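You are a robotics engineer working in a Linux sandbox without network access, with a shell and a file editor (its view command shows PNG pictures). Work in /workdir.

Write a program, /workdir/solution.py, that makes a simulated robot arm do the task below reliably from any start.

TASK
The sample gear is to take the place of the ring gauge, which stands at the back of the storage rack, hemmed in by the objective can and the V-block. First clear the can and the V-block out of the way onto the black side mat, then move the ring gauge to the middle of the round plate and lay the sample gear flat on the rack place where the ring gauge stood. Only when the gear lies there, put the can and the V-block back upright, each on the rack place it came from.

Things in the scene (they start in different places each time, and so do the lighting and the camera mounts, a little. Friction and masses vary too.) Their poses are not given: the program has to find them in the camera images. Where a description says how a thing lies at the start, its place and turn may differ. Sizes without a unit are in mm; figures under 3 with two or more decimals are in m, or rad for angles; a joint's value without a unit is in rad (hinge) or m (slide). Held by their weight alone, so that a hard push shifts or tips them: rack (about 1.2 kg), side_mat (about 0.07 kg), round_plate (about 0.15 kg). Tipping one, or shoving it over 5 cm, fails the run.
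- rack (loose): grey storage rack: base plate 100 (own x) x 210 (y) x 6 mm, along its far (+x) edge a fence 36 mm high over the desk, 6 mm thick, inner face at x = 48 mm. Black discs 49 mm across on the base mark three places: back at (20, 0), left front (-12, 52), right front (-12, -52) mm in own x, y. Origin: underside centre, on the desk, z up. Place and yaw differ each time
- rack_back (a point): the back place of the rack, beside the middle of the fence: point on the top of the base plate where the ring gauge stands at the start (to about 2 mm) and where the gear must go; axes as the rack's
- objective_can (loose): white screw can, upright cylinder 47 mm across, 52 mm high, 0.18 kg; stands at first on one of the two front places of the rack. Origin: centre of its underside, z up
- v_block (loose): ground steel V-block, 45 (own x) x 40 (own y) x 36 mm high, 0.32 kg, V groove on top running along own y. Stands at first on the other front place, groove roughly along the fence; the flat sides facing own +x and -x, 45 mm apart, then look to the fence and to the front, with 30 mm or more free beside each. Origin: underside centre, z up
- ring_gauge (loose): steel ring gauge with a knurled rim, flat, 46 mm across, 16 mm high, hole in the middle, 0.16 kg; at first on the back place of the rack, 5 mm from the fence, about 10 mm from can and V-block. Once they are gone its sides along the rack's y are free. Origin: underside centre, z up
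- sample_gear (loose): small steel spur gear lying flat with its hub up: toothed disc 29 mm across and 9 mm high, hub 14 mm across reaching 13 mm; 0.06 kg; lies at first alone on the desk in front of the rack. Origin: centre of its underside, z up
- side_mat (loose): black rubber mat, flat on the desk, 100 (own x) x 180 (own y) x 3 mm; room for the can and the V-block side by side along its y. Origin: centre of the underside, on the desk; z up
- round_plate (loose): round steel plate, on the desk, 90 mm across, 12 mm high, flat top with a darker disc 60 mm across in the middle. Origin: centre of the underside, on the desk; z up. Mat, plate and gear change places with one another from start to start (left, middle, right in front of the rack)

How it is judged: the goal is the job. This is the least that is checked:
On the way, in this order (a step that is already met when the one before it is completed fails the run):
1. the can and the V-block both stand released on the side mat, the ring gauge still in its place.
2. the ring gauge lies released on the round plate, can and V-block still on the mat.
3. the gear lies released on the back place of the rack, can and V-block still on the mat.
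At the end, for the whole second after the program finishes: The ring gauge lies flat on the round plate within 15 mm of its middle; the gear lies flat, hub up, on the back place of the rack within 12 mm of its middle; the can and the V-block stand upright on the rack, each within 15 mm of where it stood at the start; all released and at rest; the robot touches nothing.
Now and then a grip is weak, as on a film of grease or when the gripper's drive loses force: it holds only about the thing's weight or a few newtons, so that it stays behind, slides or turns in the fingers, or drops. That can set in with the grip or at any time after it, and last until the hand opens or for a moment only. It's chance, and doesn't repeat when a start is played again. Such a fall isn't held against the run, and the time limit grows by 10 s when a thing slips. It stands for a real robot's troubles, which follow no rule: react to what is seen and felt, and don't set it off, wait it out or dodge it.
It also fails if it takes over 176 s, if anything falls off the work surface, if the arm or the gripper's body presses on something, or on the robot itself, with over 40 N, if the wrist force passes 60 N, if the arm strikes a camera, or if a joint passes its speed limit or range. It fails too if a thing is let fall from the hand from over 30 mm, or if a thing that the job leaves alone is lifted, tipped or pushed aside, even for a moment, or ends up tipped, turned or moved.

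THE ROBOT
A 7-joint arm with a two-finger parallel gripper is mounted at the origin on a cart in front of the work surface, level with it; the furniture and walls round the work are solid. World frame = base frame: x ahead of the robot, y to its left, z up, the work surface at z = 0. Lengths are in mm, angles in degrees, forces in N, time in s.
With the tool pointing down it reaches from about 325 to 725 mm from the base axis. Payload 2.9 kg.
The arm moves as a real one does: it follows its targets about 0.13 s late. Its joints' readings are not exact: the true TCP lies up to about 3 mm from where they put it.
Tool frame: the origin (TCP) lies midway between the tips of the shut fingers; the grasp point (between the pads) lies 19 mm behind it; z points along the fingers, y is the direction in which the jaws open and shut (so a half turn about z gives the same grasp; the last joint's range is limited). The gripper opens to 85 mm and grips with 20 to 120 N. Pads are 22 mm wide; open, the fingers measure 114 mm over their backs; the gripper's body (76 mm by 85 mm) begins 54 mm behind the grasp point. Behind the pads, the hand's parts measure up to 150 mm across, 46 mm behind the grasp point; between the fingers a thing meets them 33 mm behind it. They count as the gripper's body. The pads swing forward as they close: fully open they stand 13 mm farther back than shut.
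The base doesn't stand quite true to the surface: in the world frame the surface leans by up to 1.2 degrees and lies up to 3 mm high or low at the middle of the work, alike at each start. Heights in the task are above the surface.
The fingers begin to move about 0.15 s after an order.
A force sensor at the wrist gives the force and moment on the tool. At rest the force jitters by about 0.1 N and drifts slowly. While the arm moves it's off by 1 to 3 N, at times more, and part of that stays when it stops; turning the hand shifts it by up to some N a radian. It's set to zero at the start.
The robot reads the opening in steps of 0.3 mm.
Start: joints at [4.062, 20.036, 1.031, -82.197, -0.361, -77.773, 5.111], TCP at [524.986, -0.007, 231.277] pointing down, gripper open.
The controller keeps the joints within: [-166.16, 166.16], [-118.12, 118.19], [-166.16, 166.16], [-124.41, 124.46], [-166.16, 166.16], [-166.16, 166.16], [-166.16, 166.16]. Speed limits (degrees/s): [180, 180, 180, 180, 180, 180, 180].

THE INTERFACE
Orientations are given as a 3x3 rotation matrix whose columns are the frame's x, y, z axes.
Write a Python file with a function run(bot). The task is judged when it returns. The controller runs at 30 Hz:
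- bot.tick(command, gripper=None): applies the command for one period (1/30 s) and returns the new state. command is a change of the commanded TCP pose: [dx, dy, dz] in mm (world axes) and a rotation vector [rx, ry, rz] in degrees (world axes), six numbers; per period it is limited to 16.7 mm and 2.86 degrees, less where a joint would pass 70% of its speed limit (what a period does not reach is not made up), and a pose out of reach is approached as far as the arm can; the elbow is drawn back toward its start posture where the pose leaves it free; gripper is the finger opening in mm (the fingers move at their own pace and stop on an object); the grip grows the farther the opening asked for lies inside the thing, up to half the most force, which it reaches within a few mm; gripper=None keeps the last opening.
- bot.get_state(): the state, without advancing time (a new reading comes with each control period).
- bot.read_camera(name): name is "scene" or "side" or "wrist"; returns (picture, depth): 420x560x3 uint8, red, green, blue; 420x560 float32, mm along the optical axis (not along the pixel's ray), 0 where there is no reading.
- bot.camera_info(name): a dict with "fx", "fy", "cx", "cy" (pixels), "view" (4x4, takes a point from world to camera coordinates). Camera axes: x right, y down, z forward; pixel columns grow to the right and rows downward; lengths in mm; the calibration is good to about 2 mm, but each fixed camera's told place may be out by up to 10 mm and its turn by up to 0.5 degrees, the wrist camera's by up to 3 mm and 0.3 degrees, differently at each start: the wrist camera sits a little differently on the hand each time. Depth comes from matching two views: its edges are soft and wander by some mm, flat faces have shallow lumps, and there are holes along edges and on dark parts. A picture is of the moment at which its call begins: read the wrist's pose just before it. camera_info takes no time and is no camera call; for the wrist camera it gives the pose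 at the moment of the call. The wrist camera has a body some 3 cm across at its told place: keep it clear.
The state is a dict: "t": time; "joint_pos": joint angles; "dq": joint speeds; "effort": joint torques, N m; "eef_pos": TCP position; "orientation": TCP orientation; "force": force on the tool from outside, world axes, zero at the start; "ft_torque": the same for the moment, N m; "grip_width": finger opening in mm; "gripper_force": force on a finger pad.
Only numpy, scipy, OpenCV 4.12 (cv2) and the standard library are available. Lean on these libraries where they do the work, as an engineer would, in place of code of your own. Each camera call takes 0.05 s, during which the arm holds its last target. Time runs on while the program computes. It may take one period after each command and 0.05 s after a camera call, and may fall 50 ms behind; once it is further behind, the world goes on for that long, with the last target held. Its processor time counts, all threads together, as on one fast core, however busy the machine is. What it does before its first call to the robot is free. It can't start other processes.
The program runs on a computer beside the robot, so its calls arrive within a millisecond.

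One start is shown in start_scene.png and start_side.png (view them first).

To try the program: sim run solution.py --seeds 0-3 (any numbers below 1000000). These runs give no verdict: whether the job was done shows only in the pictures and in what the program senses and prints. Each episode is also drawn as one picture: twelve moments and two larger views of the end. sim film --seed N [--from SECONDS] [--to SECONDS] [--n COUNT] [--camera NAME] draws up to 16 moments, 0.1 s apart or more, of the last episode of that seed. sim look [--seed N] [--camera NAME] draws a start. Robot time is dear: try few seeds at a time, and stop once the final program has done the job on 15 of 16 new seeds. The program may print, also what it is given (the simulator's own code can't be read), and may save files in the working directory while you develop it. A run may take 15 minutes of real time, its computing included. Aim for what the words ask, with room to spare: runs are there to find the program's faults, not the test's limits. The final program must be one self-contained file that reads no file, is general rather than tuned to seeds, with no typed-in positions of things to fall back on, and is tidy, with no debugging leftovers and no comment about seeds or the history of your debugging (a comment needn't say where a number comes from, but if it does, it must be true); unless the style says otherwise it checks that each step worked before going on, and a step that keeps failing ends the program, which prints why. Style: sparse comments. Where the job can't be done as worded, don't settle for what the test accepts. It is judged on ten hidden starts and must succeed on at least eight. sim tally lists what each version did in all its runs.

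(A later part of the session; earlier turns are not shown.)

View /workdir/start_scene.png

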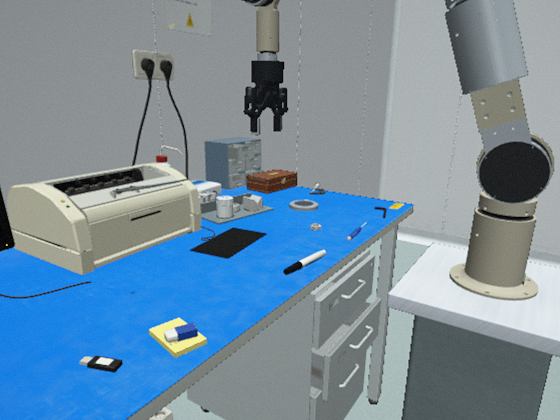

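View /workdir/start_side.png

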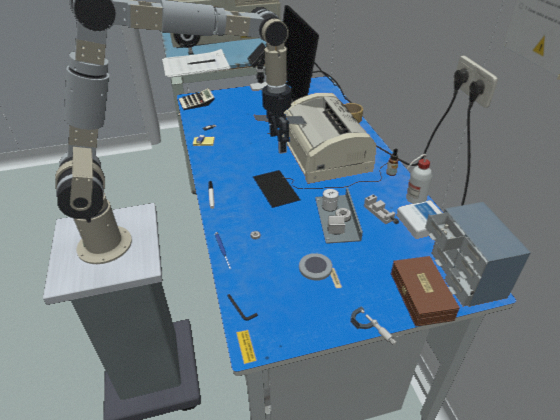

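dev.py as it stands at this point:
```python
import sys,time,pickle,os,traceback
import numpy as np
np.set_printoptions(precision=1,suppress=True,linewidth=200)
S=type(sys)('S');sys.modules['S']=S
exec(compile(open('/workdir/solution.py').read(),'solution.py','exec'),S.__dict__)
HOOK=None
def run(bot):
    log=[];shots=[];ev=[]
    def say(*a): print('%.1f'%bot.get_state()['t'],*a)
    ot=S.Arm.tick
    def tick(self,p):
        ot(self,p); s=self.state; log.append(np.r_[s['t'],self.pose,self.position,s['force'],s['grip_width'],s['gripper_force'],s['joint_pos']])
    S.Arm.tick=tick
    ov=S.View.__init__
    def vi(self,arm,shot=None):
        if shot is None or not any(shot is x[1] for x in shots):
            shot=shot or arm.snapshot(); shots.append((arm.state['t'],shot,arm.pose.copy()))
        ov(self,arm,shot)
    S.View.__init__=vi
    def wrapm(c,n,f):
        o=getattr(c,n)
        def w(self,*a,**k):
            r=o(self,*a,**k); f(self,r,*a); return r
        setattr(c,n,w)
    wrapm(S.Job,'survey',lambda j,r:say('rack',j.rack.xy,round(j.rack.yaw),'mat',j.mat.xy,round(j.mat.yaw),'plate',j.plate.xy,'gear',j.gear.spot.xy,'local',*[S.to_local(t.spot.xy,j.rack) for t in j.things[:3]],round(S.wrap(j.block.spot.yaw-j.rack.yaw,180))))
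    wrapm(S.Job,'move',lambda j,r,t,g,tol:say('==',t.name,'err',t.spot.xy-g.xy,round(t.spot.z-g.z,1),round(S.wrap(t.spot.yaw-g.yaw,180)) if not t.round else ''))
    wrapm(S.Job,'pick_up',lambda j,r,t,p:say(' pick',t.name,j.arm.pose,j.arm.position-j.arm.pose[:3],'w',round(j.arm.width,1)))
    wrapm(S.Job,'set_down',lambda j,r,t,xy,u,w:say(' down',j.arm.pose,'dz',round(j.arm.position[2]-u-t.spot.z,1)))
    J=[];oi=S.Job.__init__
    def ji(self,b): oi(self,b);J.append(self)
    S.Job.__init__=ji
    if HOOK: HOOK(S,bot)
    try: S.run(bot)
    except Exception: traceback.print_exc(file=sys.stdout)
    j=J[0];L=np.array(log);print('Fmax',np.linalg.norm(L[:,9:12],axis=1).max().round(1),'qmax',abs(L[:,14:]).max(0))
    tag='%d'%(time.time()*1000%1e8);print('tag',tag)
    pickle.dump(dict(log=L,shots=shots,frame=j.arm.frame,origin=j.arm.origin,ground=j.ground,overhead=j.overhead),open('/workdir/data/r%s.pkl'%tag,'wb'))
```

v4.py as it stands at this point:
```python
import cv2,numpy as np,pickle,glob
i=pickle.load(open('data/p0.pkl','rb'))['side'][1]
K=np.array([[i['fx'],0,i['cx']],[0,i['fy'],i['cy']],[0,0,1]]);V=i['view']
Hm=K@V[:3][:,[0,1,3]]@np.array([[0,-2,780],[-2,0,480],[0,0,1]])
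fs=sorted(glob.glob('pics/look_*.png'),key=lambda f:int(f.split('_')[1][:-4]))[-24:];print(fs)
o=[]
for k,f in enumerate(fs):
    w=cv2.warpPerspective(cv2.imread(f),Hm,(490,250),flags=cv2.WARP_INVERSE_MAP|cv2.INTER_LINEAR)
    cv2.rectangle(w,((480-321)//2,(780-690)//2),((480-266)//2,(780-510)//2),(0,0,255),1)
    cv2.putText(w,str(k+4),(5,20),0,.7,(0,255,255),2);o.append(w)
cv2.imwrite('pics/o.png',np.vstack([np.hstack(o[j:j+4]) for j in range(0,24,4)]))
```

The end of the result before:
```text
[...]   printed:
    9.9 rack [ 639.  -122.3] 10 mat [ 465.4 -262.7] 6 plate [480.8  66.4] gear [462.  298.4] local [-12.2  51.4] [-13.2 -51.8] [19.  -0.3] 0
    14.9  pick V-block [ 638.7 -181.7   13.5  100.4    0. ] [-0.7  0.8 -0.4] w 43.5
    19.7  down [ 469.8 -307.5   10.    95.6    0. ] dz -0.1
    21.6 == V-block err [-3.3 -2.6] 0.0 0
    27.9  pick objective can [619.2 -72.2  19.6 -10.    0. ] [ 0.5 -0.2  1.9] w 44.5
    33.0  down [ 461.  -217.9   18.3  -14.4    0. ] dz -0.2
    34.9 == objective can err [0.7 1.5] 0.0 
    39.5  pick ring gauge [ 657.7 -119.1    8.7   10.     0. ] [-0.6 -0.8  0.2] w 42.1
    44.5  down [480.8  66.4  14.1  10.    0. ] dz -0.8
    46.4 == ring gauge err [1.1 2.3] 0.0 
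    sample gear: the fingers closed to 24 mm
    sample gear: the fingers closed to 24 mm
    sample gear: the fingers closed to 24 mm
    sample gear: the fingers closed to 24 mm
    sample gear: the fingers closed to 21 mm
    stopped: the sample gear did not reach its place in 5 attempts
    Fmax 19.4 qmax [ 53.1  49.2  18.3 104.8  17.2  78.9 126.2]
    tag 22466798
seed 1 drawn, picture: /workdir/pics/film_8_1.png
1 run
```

View /workdir/pics/film_8_1.png

```bash
cd /workdir; cat > shots.py <<'E'
import pickle,sys,cv2,numpy as np
D=pickle.load(open('data/r%s.pkl'%sys.argv[1],'rb'));t0,t1=map(float,sys.argv[2:4])
o=[]
for t,(i,im,d),p in D['shots']:
    if t0<=t<=t1:
        a=im[...,::-1].copy();cv2.putText(a,'%.1f'%t,(5,25),0,.8,(0,255,255),2);o.append(a)
o=o[:16]
while len(o)%4:o.append(o[0]*0)
cv2.imwrite('pics/o.png',cv2.resize(np.vstack([np.hstack(o[j:j+4]) for j in range(0,len(o),4)]),None,fx=.85,fy=.85,interpolation=cv2.INTER_AREA))
E
python3 shots.py 22466798 9 66
python3 - <<'E'
import pickle,numpy as np
np.set_printoptions(precision=1,suppress=True,linewidth=200)
L=pickle.load(open('/workdir/data/r22466798.pkl','rb'))['log']
for a,b in((13.5,15.2),(38.5,40),(50,56)):
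  print(L[(L[:,0]>a)&(L[:,0]<b)][::3,:14])
E
```

View /workdir/pics/o.png

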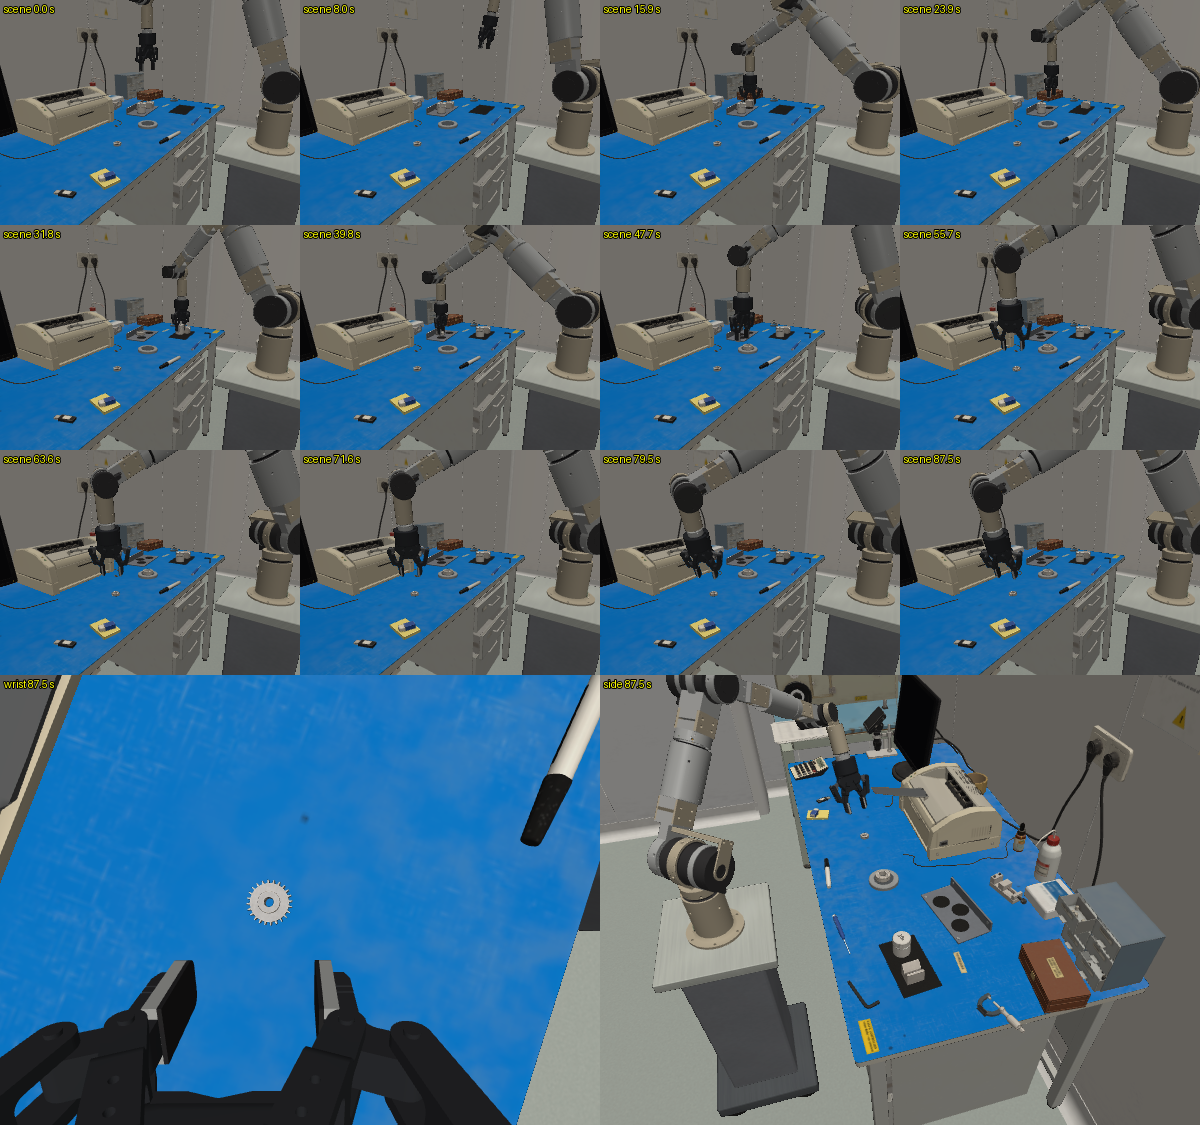

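```text
[[  13.5  638.7 -181.7   26.6  100.4    0.   640.1 -180.    36.6    0.2    1.5   -0.1   67.2    0. ]
 [  13.6  638.7 -181.7   21.7  100.4    0.   639.5 -180.6   28.6   -0.2    1.4   -0.4   67.2    0. ]
 [  13.7  638.7 -181.7   19.8  100.4    0.   639.1 -180.8   23.    -0.2    1.6   -0.5   67.2    0. ]
 [  13.8  638.7 -181.7   19.5  100.4    0.   639.  -181.    20.5    0.7    1.5   -0.5   67.2    0. ]
 [  13.9  638.7 -181.7   18.8  100.4    0.   638.9 -181.1   19.7    0.1    1.8   -0.2   67.2    0. ]
 [  14.   638.7 -181.7   16.5  100.4    0.   638.6 -181.1   18.9    0.3    1.5   -0.    67.2    0. ]
 [  14.1  638.7 -181.7   14.2  100.4    0.   638.7 -181.1   17.     0.3    1.5    0.1   67.2    0. ]
 [  14.2  638.7 -181.7   13.5  100.4    0.   638.9 -181.2   14.9    0.5    1.6   -0.    67.2    0. ]
 [  14.3  638.7 -181.7   13.5  100.4    0.   638.7 -181.2   13.7   -0.1    1.5    0.    67.2    0. ]
 [  14.4  638.7 -181.7   13.5  100.4    0.   638.4 -181.1   13.3   -0.1    1.5   -0.1   67.2    0. ]
 [  14.5  638.7 -181.7   13.5  100.4    0.   638.  -181.1   13.    -0.1    1.7   -0.    67.2    0. ]
 [  14.6  638.7 -181.7   13.5  100.4    0.   637.7 -181.    12.7    0.1    1.8   -0.1   67.2    0. ]
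 [  14.7  638.7 -181.7   13.5  100.4    0.   637.3 -180.9   12.5    0.2    1.6    0.1   56.4    0. ]
 [  14.8  638.7 -181.7   13.5  100.4    0.   637.8 -180.8   13.4    0.3    1.8    0.9   43.5   64.1]
 [  14.9  638.7 -181.7   13.5  100.4    0.   638.  -180.9   13.1    0.     2.3    0.3   43.5   64.5]
 [  15.1  638.7 -181.7   14.   100.4    0.   638.  -180.9   13.1   -0.     2.4    0.1   43.5   64.4]
 [  15.2  638.7 -181.7   16.7  100.4    0.   638.1 -181.1   13.1   -0.1    1.6   -2.7   43.5   64.1]]
[[  38.5  657.7 -119.1   13.4   10.     0.   657.6 -119.9   15.1    0.4    0.2    0.3   67.9    0. ]
 [  38.6  657.7 -119.1   10.9   10.     0.   657.9 -120.    14.1    0.6    0.5    0.4   67.9    0. ]
 [  38.7  657.7 -119.1    9.    10.     0.   657.6 -119.9   11.7    0.2    0.7    0.6   67.9    0. ]
 [  38.8  657.7 -119.1    8.7   10.     0.   657.4 -119.8    9.6    0.3    0.4    0.3   67.9    0. ]
 [  38.9  657.7 -119.1    8.7   10.     0.   657.4 -119.9    8.9    0.2    0.4    0.1   67.9    0. ]
 [  39.   657.7 -119.1    8.7   10.     0.   657.3 -119.9    8.8    0.2    0.4    0.2   67.9    0. ]
 [  39.1  657.7 -119.1    8.7   10.     0.   657.2 -119.7    8.6    0.2    0.6    0.4   67.9    0. ]
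 [  39.2  657.7 -119.1    8.7   10.     0.   657.1 -119.6    8.5    0.2    0.7    0.3   66.5    0. ]
 [  39.3  657.7 -119.1    8.7   10.     0.   657.  -119.6    8.4    0.3    0.5    0.2   52.5    0. ]
 [  39.4  657.7 -119.1    8.7   10.     0.   657.  -119.9    8.9   -0.8    1.7   19.3   42.1   63.3]
 [  39.5  657.7 -119.1    8.7   10.     0.   657.1 -119.9    8.9   -0.1    0.3    9.    42.1   61.6]
 [  39.8  657.7 -119.1    9.2   10.     0.   657.1 -119.9    8.9    0.5    0.6    7.1   42.1   61.4]
 [  39.9  657.7 -119.1   12.    10.     0.   657.  -119.9    8.9    0.8    0.5    6.8   42.1   61.4]
 [  40.   657.7 -119.1   16.5   10.     0.   657.  -119.8    8.9    1.6   -0.1    3.6   42.1   61. ]]
[[ 50.  461.9 304.8  41.2 -50.  -12.  461.5 306.9  52.   -0.5   0.9   0.1  51.2   0. ]
 [ 50.1 463.1 303.4  32.6 -50.  -12.  462.3 305.2  43.1  -0.5  -0.    0.2  51.2   0. ]
 [ 50.2 464.2 302.   24.  -50.  -12.  463.3 303.6  34.3  -0.5   0.2   0.2  51.2   0. ]
 [ 50.3 465.3 300.8  16.5 -50.  -12.  464.4 302.1  25.7  -0.7   0.4   0.2  51.2   0. ]
 [ 50.4 465.9 300.   11.7 -50.  -12.  465.3 300.7  18.   -0.5   0.5   0.5  51.2   0. ]
 [ 50.5 466.2 299.7   9.8 -50.  -12.  465.9 299.8  12.6  -0.3   0.1   0.2  51.2   0. ]
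 [ 50.6 466.2 299.7   9.6 -50.  -12.  466.3 299.4  10.1  -0.3  -0.    0.4  51.2   0. ]
 [ 50.7 466.2 299.7   9.6 -50.  -12.  466.5 299.4   9.5  -0.6  -0.1   0.5  51.2   0. ]
 [ 50.8 466.2 299.7   9.6 -50.  -12.  466.4 299.4   9.2  -0.5   0.1   0.6  51.2   0. ]
 [ 50.9 466.2 299.7   7.8 -50.  -12.  466.4 299.4   8.9  -0.4   0.4   0.6  51.2   0. ]
 [ 51.  466.2 299.7   6.  -50.  -12.  466.5 299.5   8.   -0.7   0.4   0.7  51.2   0. ]
 [ 51.1 466.2 299.7   4.2 -50.  -12.  466.4 299.4   6.2  -0.5   0.5   0.2  51.2   0. ]
 [ 51.2 466.2 299.7   2.4 -50.  -12.  466.4 299.4   4.3  -0.7   0.4   0.1  51.2   0. ]
 [ 51.3 466.2 299.7   0.6 -50.  -12.  466.4 299.3   2.5  -0.8   0.3   0.4  51.2   0. ]
 [ 51.4 466.2 299.7  -1.2 -50.  -12.  466.4 299.3   0.6  -0.6   0.5   0.4  51.2   0. ]
 [ 51.5 466.2 299.7  -0.  -50.  -12.  466.5 299.3  -0.1  -2.3   0.6   8.9  51.2   4.5]
 [ 51.6 466.2 299.7   0.6 -50.  -12.  466.5 299.3  -0.2  -3.3   0.3  10.7  51.2   5.3]
 [ 51.7 466.2 299.7   2.8 -50.  -12.  466.6 299.4  -0.2  -4.3  -0.1  12.2  51.2   6. ]
 [ 51.8 466.2 299.7   4.1 -50.  -12.  466.5 299.3  -0.2  -2.3   0.9  11.1  51.2   5.4]
 [ 51.9 466.2 299.7   4.1 -50.  -12.  466.5 299.3  -0.   -1.8   0.8   7.3  51.2   3.5]
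 [ 52.  466.2 299.7   4.1 -50.  -12.  466.5 299.3  -0.   -1.6   0.7   7.   51.2   3.4]
 [ 52.1 466.2 299.7   4.1 -50.  -12.  466.5 299.3   0.   -1.4   0.5   5.3  51.2   2.5]
 [ 52.2 466.2 299.7   4.1 -50.  -12.  466.4 299.2   0.3  -0.    0.5   0.8  51.2   0.3]
 [ 52.3 466.2 299.7   4.1 -50.  -12.  465.6 298.8   1.4  -0.5   0.   -0.1  51.2   0. ]
 [ 52.4 466.2 299.7   4.1 -50.  -12.  466.  299.1   3.4  -0.8   0.6   0.3  51.2   0. ]
 [ 52.5 466.2 299.7   4.1 -50.  -12.  466.3 299.5   4.8  -0.5   0.3   0.3  51.2   0. ]
 [ 52.6 466.2 299.7   4.1 -50.  -12.  466.4 299.6   5.4  -0.6  -0.    0.3  51.2   0. ]
 [ 52.7 466.2 299.7   4.1 -50.  -12.  466.4 299.7   5.7  -0.6   0.4   0.2  49.8   0. ]
 [ 52.8 466.2 299.7   4.1 -50.  -12.  466.4 299.8   5.9  -0.5   0.3   0.1  35.1   0. ]
 [ 52.9 466.2 299.7   4.1 -50.  -12.  466.5 299.8   6.4  -1.    0.2   2.   24.4  58.8]
 [ 53.  466.2 299.7   4.1 -50.  -12.  466.5 299.8   6.4  -1.3   0.6   2.9  24.4  58.9]
 [ 53.1 466.2 299.7   4.1 -50.  -12.  466.5 299.7   6.4  -1.3   0.5   3.6  24.4  59. ]
 [ 53.2 466.2 299.7   4.1 -50.  -12.  466.4 299.9   5.9  -1.    0.2   0.1  30.3   0. ]
 [ 53.3 466.2 299.7   4.1 -50.  -12.  466.2 299.7   5.7  -1.    0.1   0.3  45.2   0. ]
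 [ 53.4 466.2 299.7   4.1 -50.  -12.  466.4 299.7   5.8  -1.    0.2   0.2  51.2   0. ]
 [ 53.5 466.2 299.7   4.1 -50.  -12.  466.4 299.7   5.7  -0.9   0.4   0.2  51.2   0. ]
 [ 53.6 466.1 299.8   4.6 -50.  -12.  466.6 299.9   6.   -0.8   0.3   0.1  51.2   0. ]
 [ 53.7 465.8 300.1   6.8 -50.  -12.  466.4 299.9   6.5  -0.9   0.2   0.1  51.2   0. ]
 [ 53.8 465.1 301.   12.  -50.  -12.  465.8 299.7   8.2  -0.6   0.3  -0.1  51.2   0. ]
 [ 53.9 464.  302.3  20.1 -50.  -12.  464.5 298.9  12.1  -0.4   0.1  -0.2  51.2   0. ]
 [ 54.  462.7 303.9  30.  -50.  -12.  462.9 298.3  18.8  -0.8  -0.   -0.3  51.2   0. ]
 [ 54.1 461.3 305.6  40.3 -50.  -12.  462.4 300.9  28.9  -0.7  -0.2  -0.1  51.2   0. ]
 [ 54.2 459.8 307.3  50.7 -50.  -12.  461.5 303.7  39.7  -1.    0.5   0.4  51.2   0. ]
 [ 54.3 458.5 308.9  60.8 -50.  -12.  460.3 306.1  50.3  -0.4   0.5   0.1  51.2   0. ]
 [ 54.4 457.2 310.4  69.7 -50.  -12.  459.  308.2  60.5  -0.2   0.1   0.5  51.2   0. ]
 [ 54.5 456.4 311.4  76.  -50.  -12.  457.8 309.9  69.7  -0.5   0.1   0.1  51.2   0. ]
 [ 54.6 456.  311.9  79.1 -50.  -12.  456.9 311.2  76.4  -0.4   0.3   0.   51.2   0. ]
 [ 54.7 455.9 312.   79.9 -50.  -12.  456.3 311.9  80.2  -0.4   0.1   0.1  51.2   0. ]
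 [ 54.8 455.8 312.   80.  -50.  -12.  455.8 312.2  81.4  -0.5   0.1  -0.   51.2   0. ]
 [ 54.9 455.8 312.   80.  -50.  -12.  455.5 312.5  81.5  -0.5   0.4  -0.2  51.2   0. ]
 [ 55.  455.8 312.   80.  -50.  -12.  455.4 312.8  81.6  -0.3   0.4  -0.1  51.2   0. ]
 [ 55.2 455.9 312.   80.  -50.  -12.  455.4 313.   81.7  -0.6   0.7  -0.1  51.2   0. ]
 [ 55.3 456.1 312.2  80.  -50.5 -12.  455.5 312.9  81.7  -0.4   0.6  -0.   51.2   0. ]
 [ 55.4 457.  312.6  80.  -52.2 -12.  456.  312.7  82.3  -0.8   0.3  -0.1  51.2   0. ]
 [ 55.5 458.4 313.4  80.  -55.  -12.  457.6 314.2  85.1  -0.6   0.4   0.5  51.2   0. ]
 [ 55.6 459.8 314.1  80.  -57.8 -12.  459.1 315.1  85.3  -0.5   0.3   0.3  51.2   0. ]
 [ 55.7 460.6 314.6  80.  -59.5 -12.  460.6 315.6  85.3  -0.7   0.6   0.1  51.2   0. ]
 [ 55.8 460.9 314.7  80.  -60.  -12.  461.3 316.2  85.   -0.7   0.2   0.4  51.2   0. ]
 [ 55.9 460.9 314.7  80.  -60.  -12.  461.3 316.   83.9  -1.1   0.5   0.1  51.2   0. ]
 [ 56.  460.9 314.7  80.  -60.  -12.  461.3 315.3  83.   -0.8   0.4   0.2  51.2   0. ]]
```

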